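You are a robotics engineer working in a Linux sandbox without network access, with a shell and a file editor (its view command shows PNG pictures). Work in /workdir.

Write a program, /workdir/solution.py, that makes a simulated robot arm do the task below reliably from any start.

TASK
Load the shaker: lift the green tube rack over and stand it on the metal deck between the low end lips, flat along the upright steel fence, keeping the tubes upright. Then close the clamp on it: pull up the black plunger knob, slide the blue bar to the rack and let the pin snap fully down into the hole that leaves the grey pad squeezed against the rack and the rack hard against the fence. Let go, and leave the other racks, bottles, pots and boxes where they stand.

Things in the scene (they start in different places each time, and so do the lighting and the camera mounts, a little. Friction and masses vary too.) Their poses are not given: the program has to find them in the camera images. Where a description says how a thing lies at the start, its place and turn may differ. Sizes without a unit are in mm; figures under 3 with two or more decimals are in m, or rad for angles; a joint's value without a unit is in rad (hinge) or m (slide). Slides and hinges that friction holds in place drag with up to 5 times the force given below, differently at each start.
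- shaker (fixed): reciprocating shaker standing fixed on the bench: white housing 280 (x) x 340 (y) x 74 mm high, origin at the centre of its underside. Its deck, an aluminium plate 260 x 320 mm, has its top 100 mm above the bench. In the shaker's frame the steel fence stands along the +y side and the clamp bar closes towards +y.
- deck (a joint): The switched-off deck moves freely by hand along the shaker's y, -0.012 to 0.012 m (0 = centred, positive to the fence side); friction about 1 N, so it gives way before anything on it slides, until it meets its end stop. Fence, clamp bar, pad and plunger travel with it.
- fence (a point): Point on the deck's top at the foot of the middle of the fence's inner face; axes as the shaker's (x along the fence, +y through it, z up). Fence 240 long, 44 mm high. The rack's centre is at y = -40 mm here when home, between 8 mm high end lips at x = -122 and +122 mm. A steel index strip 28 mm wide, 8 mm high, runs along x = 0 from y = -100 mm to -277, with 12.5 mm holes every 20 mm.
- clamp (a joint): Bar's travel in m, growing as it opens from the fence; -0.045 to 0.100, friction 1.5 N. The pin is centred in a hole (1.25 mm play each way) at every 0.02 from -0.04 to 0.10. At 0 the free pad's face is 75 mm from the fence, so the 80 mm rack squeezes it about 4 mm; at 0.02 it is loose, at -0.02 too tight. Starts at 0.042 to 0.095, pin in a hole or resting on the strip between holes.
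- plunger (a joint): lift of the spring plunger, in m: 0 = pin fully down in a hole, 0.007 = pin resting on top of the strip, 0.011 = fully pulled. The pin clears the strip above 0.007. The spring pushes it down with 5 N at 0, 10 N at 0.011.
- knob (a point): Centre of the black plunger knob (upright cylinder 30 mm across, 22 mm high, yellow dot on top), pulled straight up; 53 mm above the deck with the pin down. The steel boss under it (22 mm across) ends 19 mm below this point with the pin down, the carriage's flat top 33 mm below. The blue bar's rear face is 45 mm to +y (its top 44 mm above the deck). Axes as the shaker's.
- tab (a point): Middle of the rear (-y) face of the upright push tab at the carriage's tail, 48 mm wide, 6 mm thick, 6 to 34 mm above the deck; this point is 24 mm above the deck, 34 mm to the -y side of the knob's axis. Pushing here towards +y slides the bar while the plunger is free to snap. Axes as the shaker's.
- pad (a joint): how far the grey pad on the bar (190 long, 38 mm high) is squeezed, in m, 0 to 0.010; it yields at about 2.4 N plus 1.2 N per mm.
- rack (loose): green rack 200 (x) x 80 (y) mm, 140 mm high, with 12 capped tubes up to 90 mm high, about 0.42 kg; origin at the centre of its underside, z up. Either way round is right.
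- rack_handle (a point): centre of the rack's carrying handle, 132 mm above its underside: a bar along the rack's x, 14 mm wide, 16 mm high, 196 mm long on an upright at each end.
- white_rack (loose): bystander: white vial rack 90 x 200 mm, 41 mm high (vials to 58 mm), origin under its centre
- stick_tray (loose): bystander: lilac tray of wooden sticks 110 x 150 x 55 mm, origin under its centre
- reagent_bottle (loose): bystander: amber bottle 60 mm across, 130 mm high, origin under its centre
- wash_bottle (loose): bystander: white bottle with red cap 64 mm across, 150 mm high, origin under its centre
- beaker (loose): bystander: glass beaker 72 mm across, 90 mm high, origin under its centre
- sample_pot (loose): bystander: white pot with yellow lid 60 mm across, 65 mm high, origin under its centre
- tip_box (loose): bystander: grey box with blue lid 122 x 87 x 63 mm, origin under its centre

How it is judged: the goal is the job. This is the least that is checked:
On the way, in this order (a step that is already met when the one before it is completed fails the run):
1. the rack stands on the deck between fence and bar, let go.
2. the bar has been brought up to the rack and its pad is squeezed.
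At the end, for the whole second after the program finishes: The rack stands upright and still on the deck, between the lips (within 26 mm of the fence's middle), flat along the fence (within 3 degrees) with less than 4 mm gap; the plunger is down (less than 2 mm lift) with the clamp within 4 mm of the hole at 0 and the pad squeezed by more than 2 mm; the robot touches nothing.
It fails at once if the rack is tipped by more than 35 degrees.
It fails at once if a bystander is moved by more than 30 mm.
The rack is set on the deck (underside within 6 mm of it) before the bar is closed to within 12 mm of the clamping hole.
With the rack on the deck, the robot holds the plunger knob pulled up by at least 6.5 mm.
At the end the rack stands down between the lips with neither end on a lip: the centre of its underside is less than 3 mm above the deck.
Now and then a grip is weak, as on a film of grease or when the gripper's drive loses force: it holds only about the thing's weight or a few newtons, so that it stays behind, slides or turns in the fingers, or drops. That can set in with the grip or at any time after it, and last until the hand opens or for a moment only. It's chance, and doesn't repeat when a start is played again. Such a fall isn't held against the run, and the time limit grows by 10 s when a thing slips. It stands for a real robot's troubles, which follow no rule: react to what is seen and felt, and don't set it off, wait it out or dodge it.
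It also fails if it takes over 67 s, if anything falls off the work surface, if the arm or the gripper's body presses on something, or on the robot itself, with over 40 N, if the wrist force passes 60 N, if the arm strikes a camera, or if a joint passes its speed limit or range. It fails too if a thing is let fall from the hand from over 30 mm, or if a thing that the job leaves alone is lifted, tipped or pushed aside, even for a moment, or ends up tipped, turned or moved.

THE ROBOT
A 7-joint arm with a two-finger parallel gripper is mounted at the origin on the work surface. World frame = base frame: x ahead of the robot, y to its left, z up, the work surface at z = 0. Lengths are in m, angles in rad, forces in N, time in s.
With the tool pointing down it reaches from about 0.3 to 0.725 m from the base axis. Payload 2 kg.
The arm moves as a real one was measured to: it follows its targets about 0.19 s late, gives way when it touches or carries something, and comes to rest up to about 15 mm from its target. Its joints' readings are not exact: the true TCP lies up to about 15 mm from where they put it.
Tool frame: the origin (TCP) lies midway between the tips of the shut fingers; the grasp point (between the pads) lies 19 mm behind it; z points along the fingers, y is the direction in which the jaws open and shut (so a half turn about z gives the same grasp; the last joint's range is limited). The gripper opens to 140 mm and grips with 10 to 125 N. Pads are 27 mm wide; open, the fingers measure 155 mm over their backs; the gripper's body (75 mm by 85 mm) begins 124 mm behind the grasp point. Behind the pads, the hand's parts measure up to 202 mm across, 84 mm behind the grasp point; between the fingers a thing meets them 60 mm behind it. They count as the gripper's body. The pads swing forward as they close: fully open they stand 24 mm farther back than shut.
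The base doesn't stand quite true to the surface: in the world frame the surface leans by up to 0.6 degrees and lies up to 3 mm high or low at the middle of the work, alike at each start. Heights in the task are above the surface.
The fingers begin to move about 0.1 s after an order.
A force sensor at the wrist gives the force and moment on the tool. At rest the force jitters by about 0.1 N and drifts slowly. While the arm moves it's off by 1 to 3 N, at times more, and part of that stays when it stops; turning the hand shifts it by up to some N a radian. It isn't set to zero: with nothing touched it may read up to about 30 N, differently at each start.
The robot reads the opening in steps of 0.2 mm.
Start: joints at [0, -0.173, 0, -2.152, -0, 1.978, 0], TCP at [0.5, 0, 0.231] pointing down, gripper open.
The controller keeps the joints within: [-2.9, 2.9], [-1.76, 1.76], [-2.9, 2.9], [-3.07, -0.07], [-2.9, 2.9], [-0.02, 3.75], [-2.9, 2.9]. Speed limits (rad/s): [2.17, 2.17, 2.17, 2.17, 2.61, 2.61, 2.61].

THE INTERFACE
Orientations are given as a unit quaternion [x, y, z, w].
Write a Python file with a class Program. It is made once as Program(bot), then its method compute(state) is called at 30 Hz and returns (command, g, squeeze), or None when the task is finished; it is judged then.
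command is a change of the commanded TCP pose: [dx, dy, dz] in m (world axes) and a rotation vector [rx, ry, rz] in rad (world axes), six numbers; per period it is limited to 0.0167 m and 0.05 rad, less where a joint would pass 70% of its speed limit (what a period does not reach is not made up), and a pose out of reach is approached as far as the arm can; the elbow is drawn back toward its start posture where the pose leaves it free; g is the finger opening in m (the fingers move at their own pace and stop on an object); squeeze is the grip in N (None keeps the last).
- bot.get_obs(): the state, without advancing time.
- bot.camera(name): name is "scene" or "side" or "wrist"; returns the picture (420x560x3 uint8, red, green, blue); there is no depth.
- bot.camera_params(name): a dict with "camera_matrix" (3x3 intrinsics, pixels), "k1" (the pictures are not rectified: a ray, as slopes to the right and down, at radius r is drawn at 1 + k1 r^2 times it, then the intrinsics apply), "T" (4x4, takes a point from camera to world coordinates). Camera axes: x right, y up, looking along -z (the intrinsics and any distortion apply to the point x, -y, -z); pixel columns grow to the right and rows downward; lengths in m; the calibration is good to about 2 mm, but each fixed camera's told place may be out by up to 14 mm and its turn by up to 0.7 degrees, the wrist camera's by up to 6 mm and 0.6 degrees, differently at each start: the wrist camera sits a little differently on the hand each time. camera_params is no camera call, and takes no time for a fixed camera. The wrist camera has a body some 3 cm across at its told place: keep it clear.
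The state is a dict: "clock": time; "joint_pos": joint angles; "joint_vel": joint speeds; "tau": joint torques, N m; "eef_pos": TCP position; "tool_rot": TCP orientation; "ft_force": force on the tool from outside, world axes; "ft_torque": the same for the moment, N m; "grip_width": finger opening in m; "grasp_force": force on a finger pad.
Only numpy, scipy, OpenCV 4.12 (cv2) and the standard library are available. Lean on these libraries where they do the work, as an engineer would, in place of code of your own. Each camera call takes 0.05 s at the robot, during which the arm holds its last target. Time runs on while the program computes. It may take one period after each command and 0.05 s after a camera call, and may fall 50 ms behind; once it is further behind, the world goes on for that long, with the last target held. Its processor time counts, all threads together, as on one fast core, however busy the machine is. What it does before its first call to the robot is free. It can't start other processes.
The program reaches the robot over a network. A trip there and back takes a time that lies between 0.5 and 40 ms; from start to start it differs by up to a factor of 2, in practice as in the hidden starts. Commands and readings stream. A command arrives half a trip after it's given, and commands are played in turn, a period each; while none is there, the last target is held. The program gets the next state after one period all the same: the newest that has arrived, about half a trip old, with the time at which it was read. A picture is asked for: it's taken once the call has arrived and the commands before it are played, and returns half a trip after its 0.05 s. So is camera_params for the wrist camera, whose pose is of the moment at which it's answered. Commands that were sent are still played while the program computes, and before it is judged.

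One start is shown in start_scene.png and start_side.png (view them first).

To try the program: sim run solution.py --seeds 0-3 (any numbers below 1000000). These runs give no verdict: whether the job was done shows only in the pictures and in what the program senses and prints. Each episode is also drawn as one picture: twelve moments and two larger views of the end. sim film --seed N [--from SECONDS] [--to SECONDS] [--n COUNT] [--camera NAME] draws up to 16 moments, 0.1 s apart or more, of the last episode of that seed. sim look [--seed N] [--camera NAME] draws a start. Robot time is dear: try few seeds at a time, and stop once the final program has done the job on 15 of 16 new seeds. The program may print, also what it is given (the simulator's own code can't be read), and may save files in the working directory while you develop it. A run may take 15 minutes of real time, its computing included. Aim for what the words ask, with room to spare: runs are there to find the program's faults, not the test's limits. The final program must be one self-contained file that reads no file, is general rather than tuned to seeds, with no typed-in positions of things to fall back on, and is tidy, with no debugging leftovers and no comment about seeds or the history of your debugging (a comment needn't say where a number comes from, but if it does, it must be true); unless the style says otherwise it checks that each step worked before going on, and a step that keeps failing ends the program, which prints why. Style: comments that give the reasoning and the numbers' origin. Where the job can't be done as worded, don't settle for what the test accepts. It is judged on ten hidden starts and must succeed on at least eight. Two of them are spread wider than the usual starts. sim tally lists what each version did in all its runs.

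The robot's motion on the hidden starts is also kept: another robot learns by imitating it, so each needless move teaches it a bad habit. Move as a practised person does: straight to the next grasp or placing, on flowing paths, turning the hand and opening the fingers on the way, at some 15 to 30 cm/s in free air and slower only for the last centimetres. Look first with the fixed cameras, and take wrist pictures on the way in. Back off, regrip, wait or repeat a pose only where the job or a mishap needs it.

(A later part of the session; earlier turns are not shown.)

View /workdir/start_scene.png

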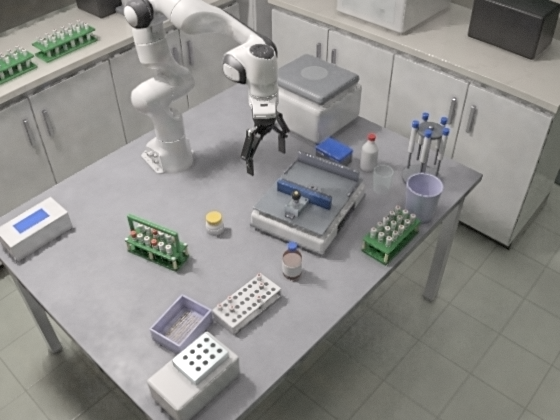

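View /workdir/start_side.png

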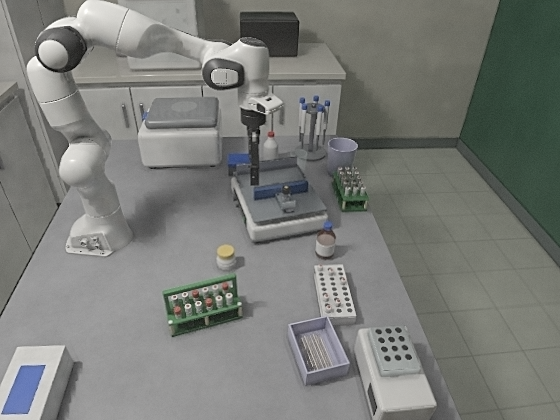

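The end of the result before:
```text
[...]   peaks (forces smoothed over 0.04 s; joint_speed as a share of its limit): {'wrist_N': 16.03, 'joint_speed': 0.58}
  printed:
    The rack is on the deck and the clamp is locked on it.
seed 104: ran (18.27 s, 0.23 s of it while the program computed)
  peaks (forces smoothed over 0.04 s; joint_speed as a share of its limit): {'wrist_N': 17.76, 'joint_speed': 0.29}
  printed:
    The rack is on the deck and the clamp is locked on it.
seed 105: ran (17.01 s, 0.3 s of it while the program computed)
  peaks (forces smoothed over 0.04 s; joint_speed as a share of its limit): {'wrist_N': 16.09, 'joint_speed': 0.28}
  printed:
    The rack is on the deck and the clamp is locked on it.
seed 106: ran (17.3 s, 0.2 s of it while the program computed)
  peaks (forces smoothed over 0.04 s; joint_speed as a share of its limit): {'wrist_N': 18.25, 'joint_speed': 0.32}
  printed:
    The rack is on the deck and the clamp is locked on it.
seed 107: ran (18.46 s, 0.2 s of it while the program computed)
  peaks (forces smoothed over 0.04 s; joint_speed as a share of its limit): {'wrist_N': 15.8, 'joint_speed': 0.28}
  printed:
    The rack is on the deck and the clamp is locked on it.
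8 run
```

```bash
cd /workdir; sim run solution.py --seeds 108-115 | grep -v drawn; python3 - <<'E'
import glob,cv2,numpy as np
F=[glob.glob('pics/film_*_%d.png'%s)[0] for s in range(100,116)];I=[cv2.imread(f) for f in F]
W=[cv2.resize(i[675:,:600],(480,360)) for i in I]
cv2.imwrite('a.png',np.vstack([np.hstack(W[k:k+4]) for k in range(0,16,4)]))
S=[]
for i in I:
    a,b=i[:225,:300].astype(int),i[450:675,900:].astype(int)
    S.append(cv2.resize(np.hstack([a[50:215,50:250],b[50:215,50:250],np.clip(abs(a-b)*4,0,255)[50:215,50:250]]).astype(np.uint8),None,fx=1.6,fy=1.6,interpolation=cv2.INTER_CUBIC))
cv2.imwrite('b.png',np.vstack([np.hstack(S[k:k+2]) for k in range(0,16,2)]))
E
```

View /workdir/a.png

View /workdir/b.png

```text
seed 108: ran (23.7 s, 0.34 s of it while the program computed)
  peaks (forces smoothed over 0.04 s; joint_speed as a share of its limit): {'wrist_N': 18.23, 'joint_speed': 0.34}
  printed:
    Attempt 1 at load_rack: the grip on the rack went weak.
    The rack is on the deck and the clamp is locked on it.
seed 109: ran (17.87 s, 0.27 s of it while the program computed)
  peaks (forces smoothed over 0.04 s; joint_speed as a share of its limit): {'wrist_N': 18.49, 'joint_speed': 0.59}
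  printed:
    The rack is on the deck and the clamp is locked on it.
seed 110: ran (17.53 s, 0.29 s of it while the program computed)
  peaks (forces smoothed over 0.04 s; joint_speed as a share of its limit): {'wrist_N': 19.51, 'joint_speed': 0.57}
  printed:
    The rack is on the deck and the clamp is locked on it.
seed 111: ran (18.24 s, 0.3 s of it while the program computed)
  peaks (forces smoothed over 0.04 s; joint_speed as a share of its limit): {'wrist_N': 20.03, 'joint_speed': 0.32}
  printed:
    The rack is on the deck and the clamp is locked on it.
seed 112: ran (18.07 s, 0.29 s of it while the program computed)
  peaks (forces smoothed over 0.04 s; joint_speed as a share of its limit): {'wrist_N': 18.25, 'joint_speed': 0.27}
  printed:
    The rack is on the deck and the clamp is locked on it.
seed 113: ran (21.76 s, 0.33 s of it while the program computed)
  peaks (forces smoothed over 0.04 s; joint_speed as a share of its limit): {'wrist_N': 20.4, 'joint_speed': 0.57}
  printed:
    Attempt 1 at load_rack: the rack slipped out of the fingers.
    The rack is on the deck and the clamp is locked on it.
seed 114: ran (16.52 s, 0.23 s of it while the program computed)
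  peaks (forces smoothed over 0.04 s; joint_speed as a share of its limit): {'wrist_N': 16.57, 'joint_speed': 0.27}
  printed:
    The rack is on the deck and the clamp is locked on it.
seed 115: ran (19.13 s, 0.23 s of it while the program computed)
  peaks (forces smoothed over 0.04 s; joint_speed as a share of its limit): {'wrist_N': 17.3, 'joint_speed': 0.27}
  printed:
    The rack is on the deck and the clamp is locked on it.
8 run
```

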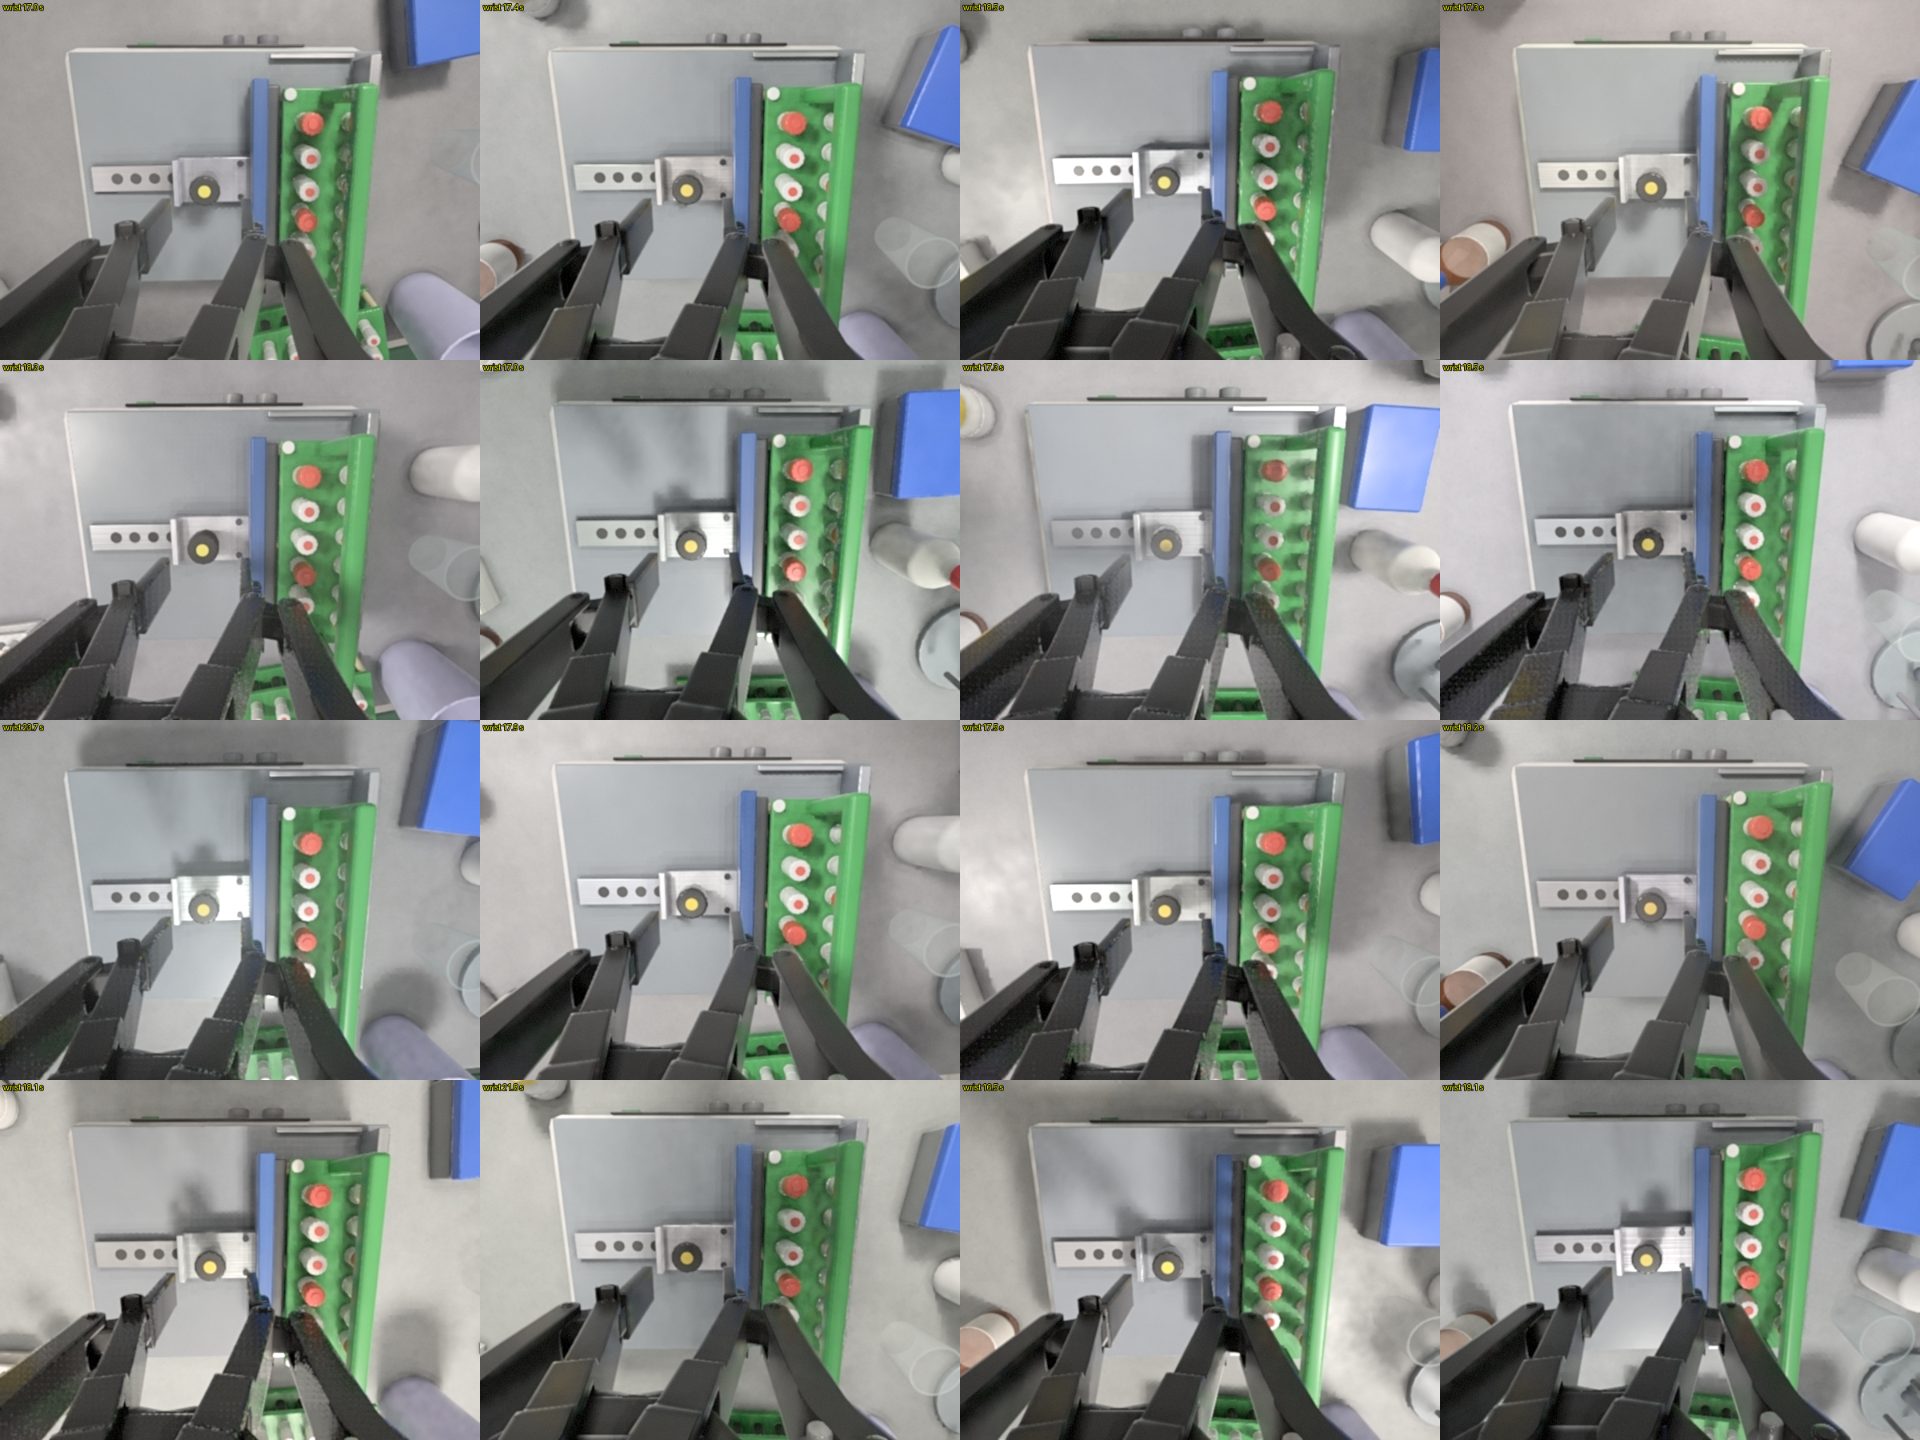

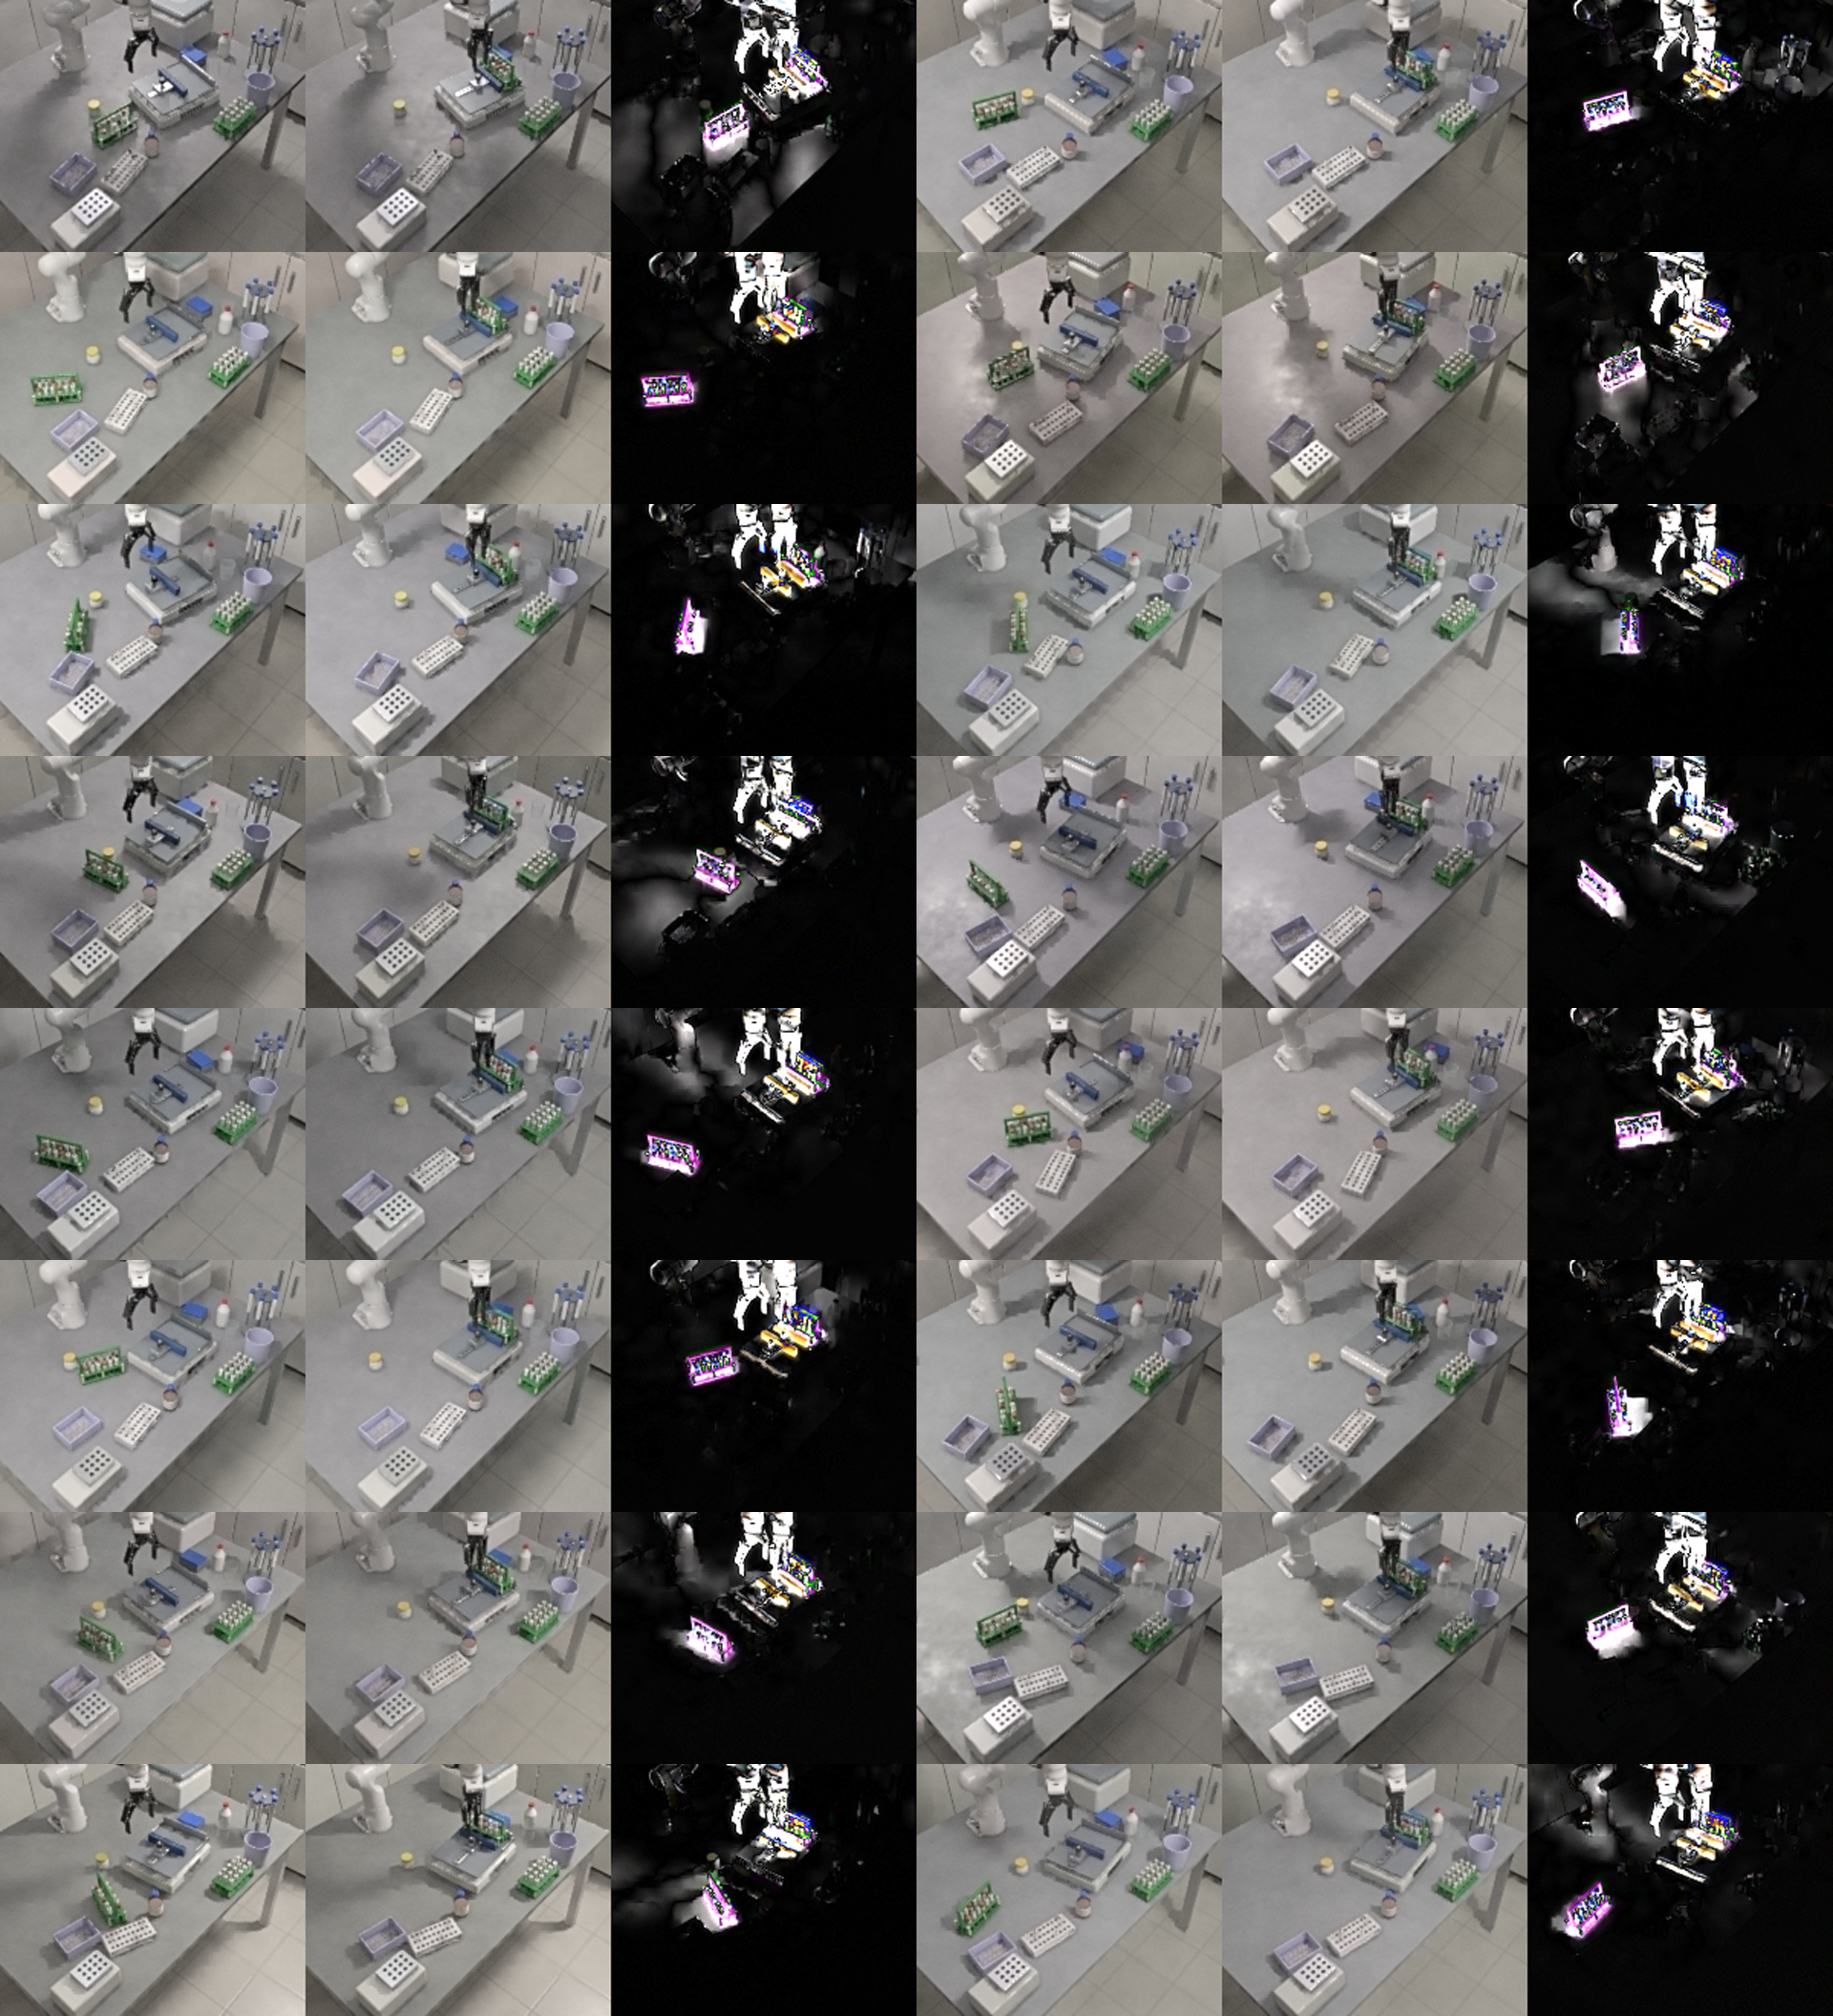

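```bash
cd /workdir; sim film --seed 113 --from 2.5 --to 8.5 --n 16 --camera side; sim film --seed 108 --from 2 --to 8 --n 16 --camera side; sim tally; grep -nE "seed|open\(|pickle|debug" solution.py; wc -l solution.py; python3 -c "
import cv2,glob,numpy as np
cv2.imwrite('a.png',np.vstack([cv2.imread(glob.glob('pics/part_*_%d.png'%s)[0]) for s in (113,108)]))"
```

View /workdir/a.png

```text
picture: /workdir/pics/part_1_113.png
picture: /workdir/pics/part_2_108.png
version 1, probe0.py: 16 runs, on seeds 0-15; peak wrist force 0 N, highest fall 0 mm, largest shift of a thing to be left alone 0 mm
version 2, probe1.py: 2 runs, on seeds 2,4; peak wrist force 3 N, highest fall 0 mm, largest shift of a thing to be left alone 0 mm
version 3, dev.py: 2 runs, on seeds 2-3; peak wrist force 27 N, highest fall 0 mm, largest shift of a thing to be left alone 0 mm
version 4, dev.py: 12 runs, on seeds 0-11; peak wrist force 20 N, highest fall 0 mm, largest shift of a thing to be left alone 0 mm
version 5, i1.py: 2 runs, on seeds 7,12; peak wrist force 17 N, highest fall 0 mm, largest shift of a thing to be left alone 0 mm
version 6, i2.py: 1 runs, on seeds 4; peak wrist force 7 N, highest fall 97 mm, largest shift of a thing to be left alone 1 mm
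version 7, i3.py: 1 runs, on seeds 13; peak wrist force 19 N, highest fall 5 mm, largest shift of a thing to be left alone 0 mm
version 8, i2.py: 1 runs, on seeds 10; peak wrist force 16 N, highest fall 162 mm, largest shift of a thing to be left alone 0 mm
version 9, i3.py: 1 runs, on seeds 14; peak wrist force 18 N, highest fall 60 mm, largest shift of a thing to be left alone 0 mm
version 10, solution.py as it stands: 16 runs, on seeds 100-115; peak wrist force 20 N, highest fall 0 mm, largest shift of a thing to be left alone 0 mm
1012 solution.py
```

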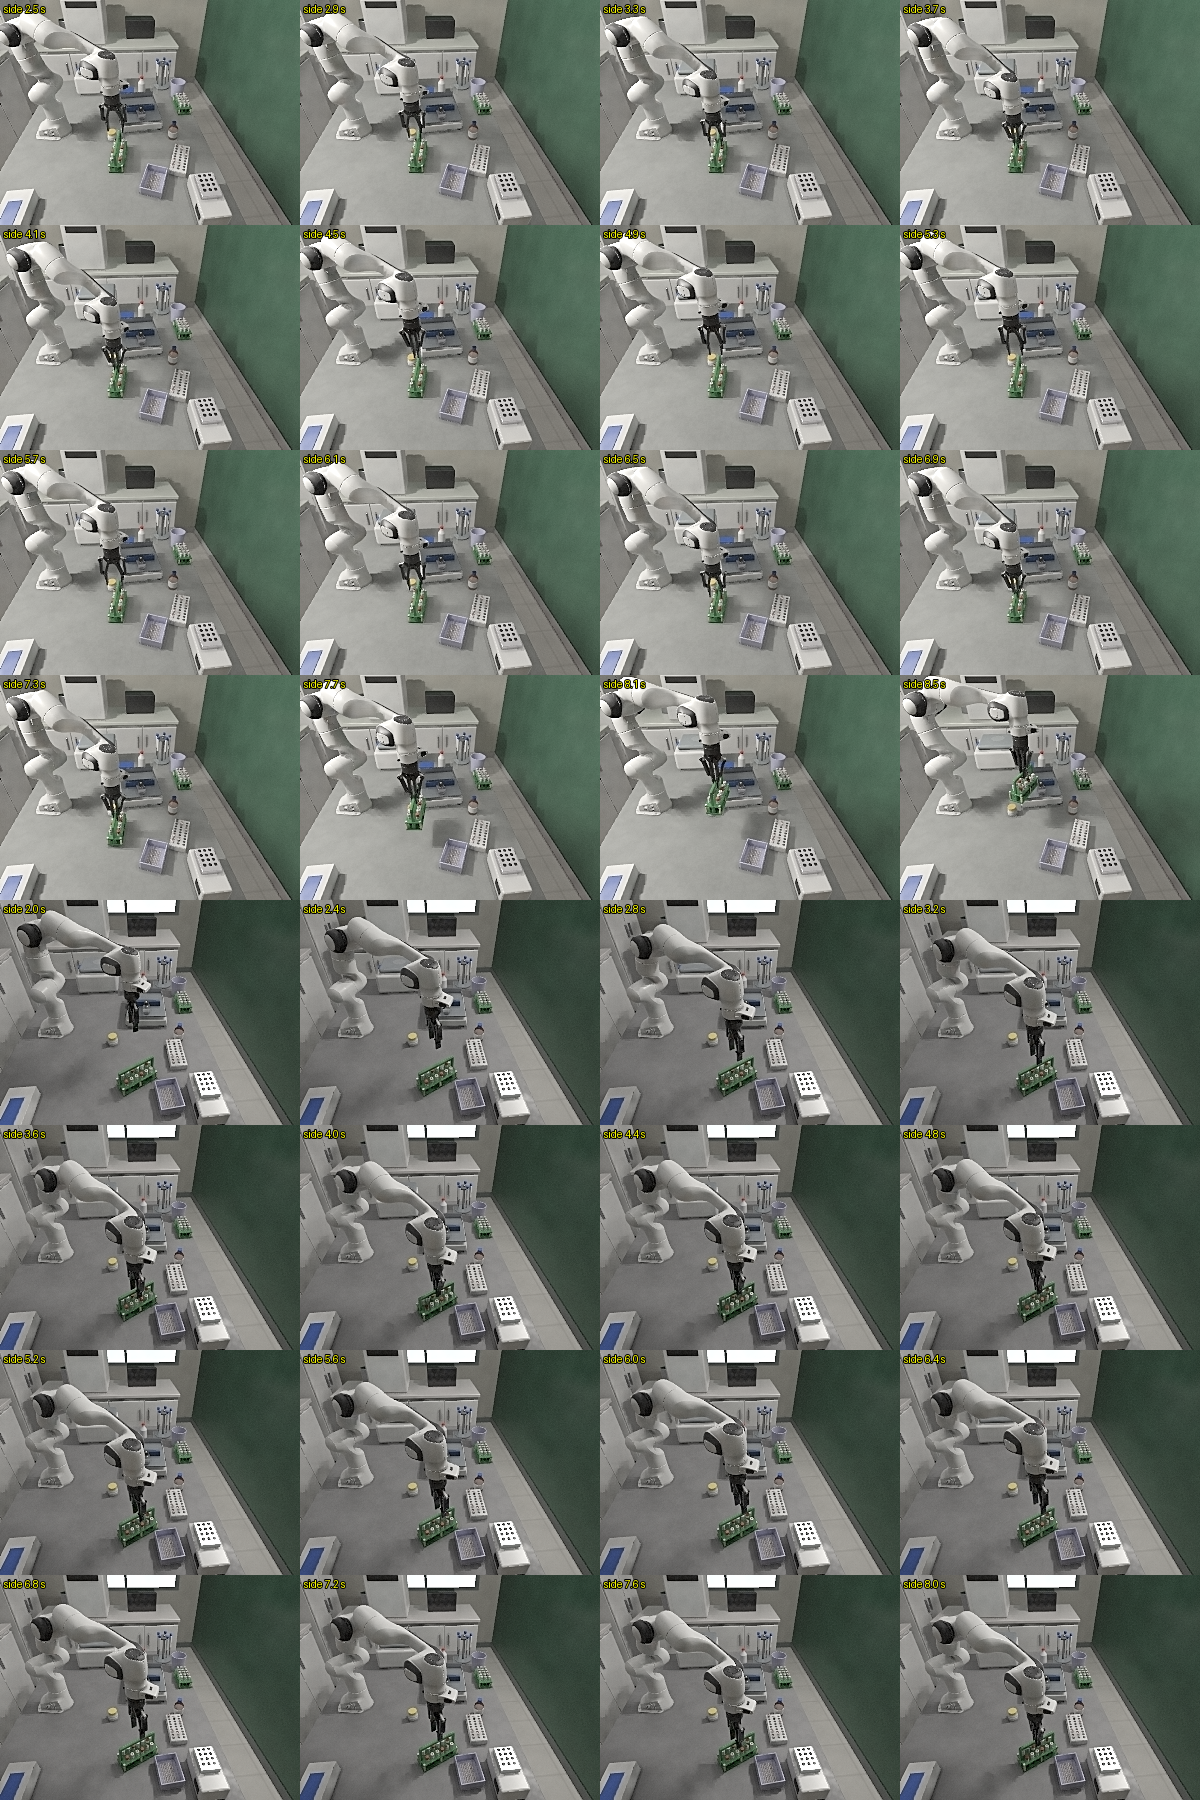

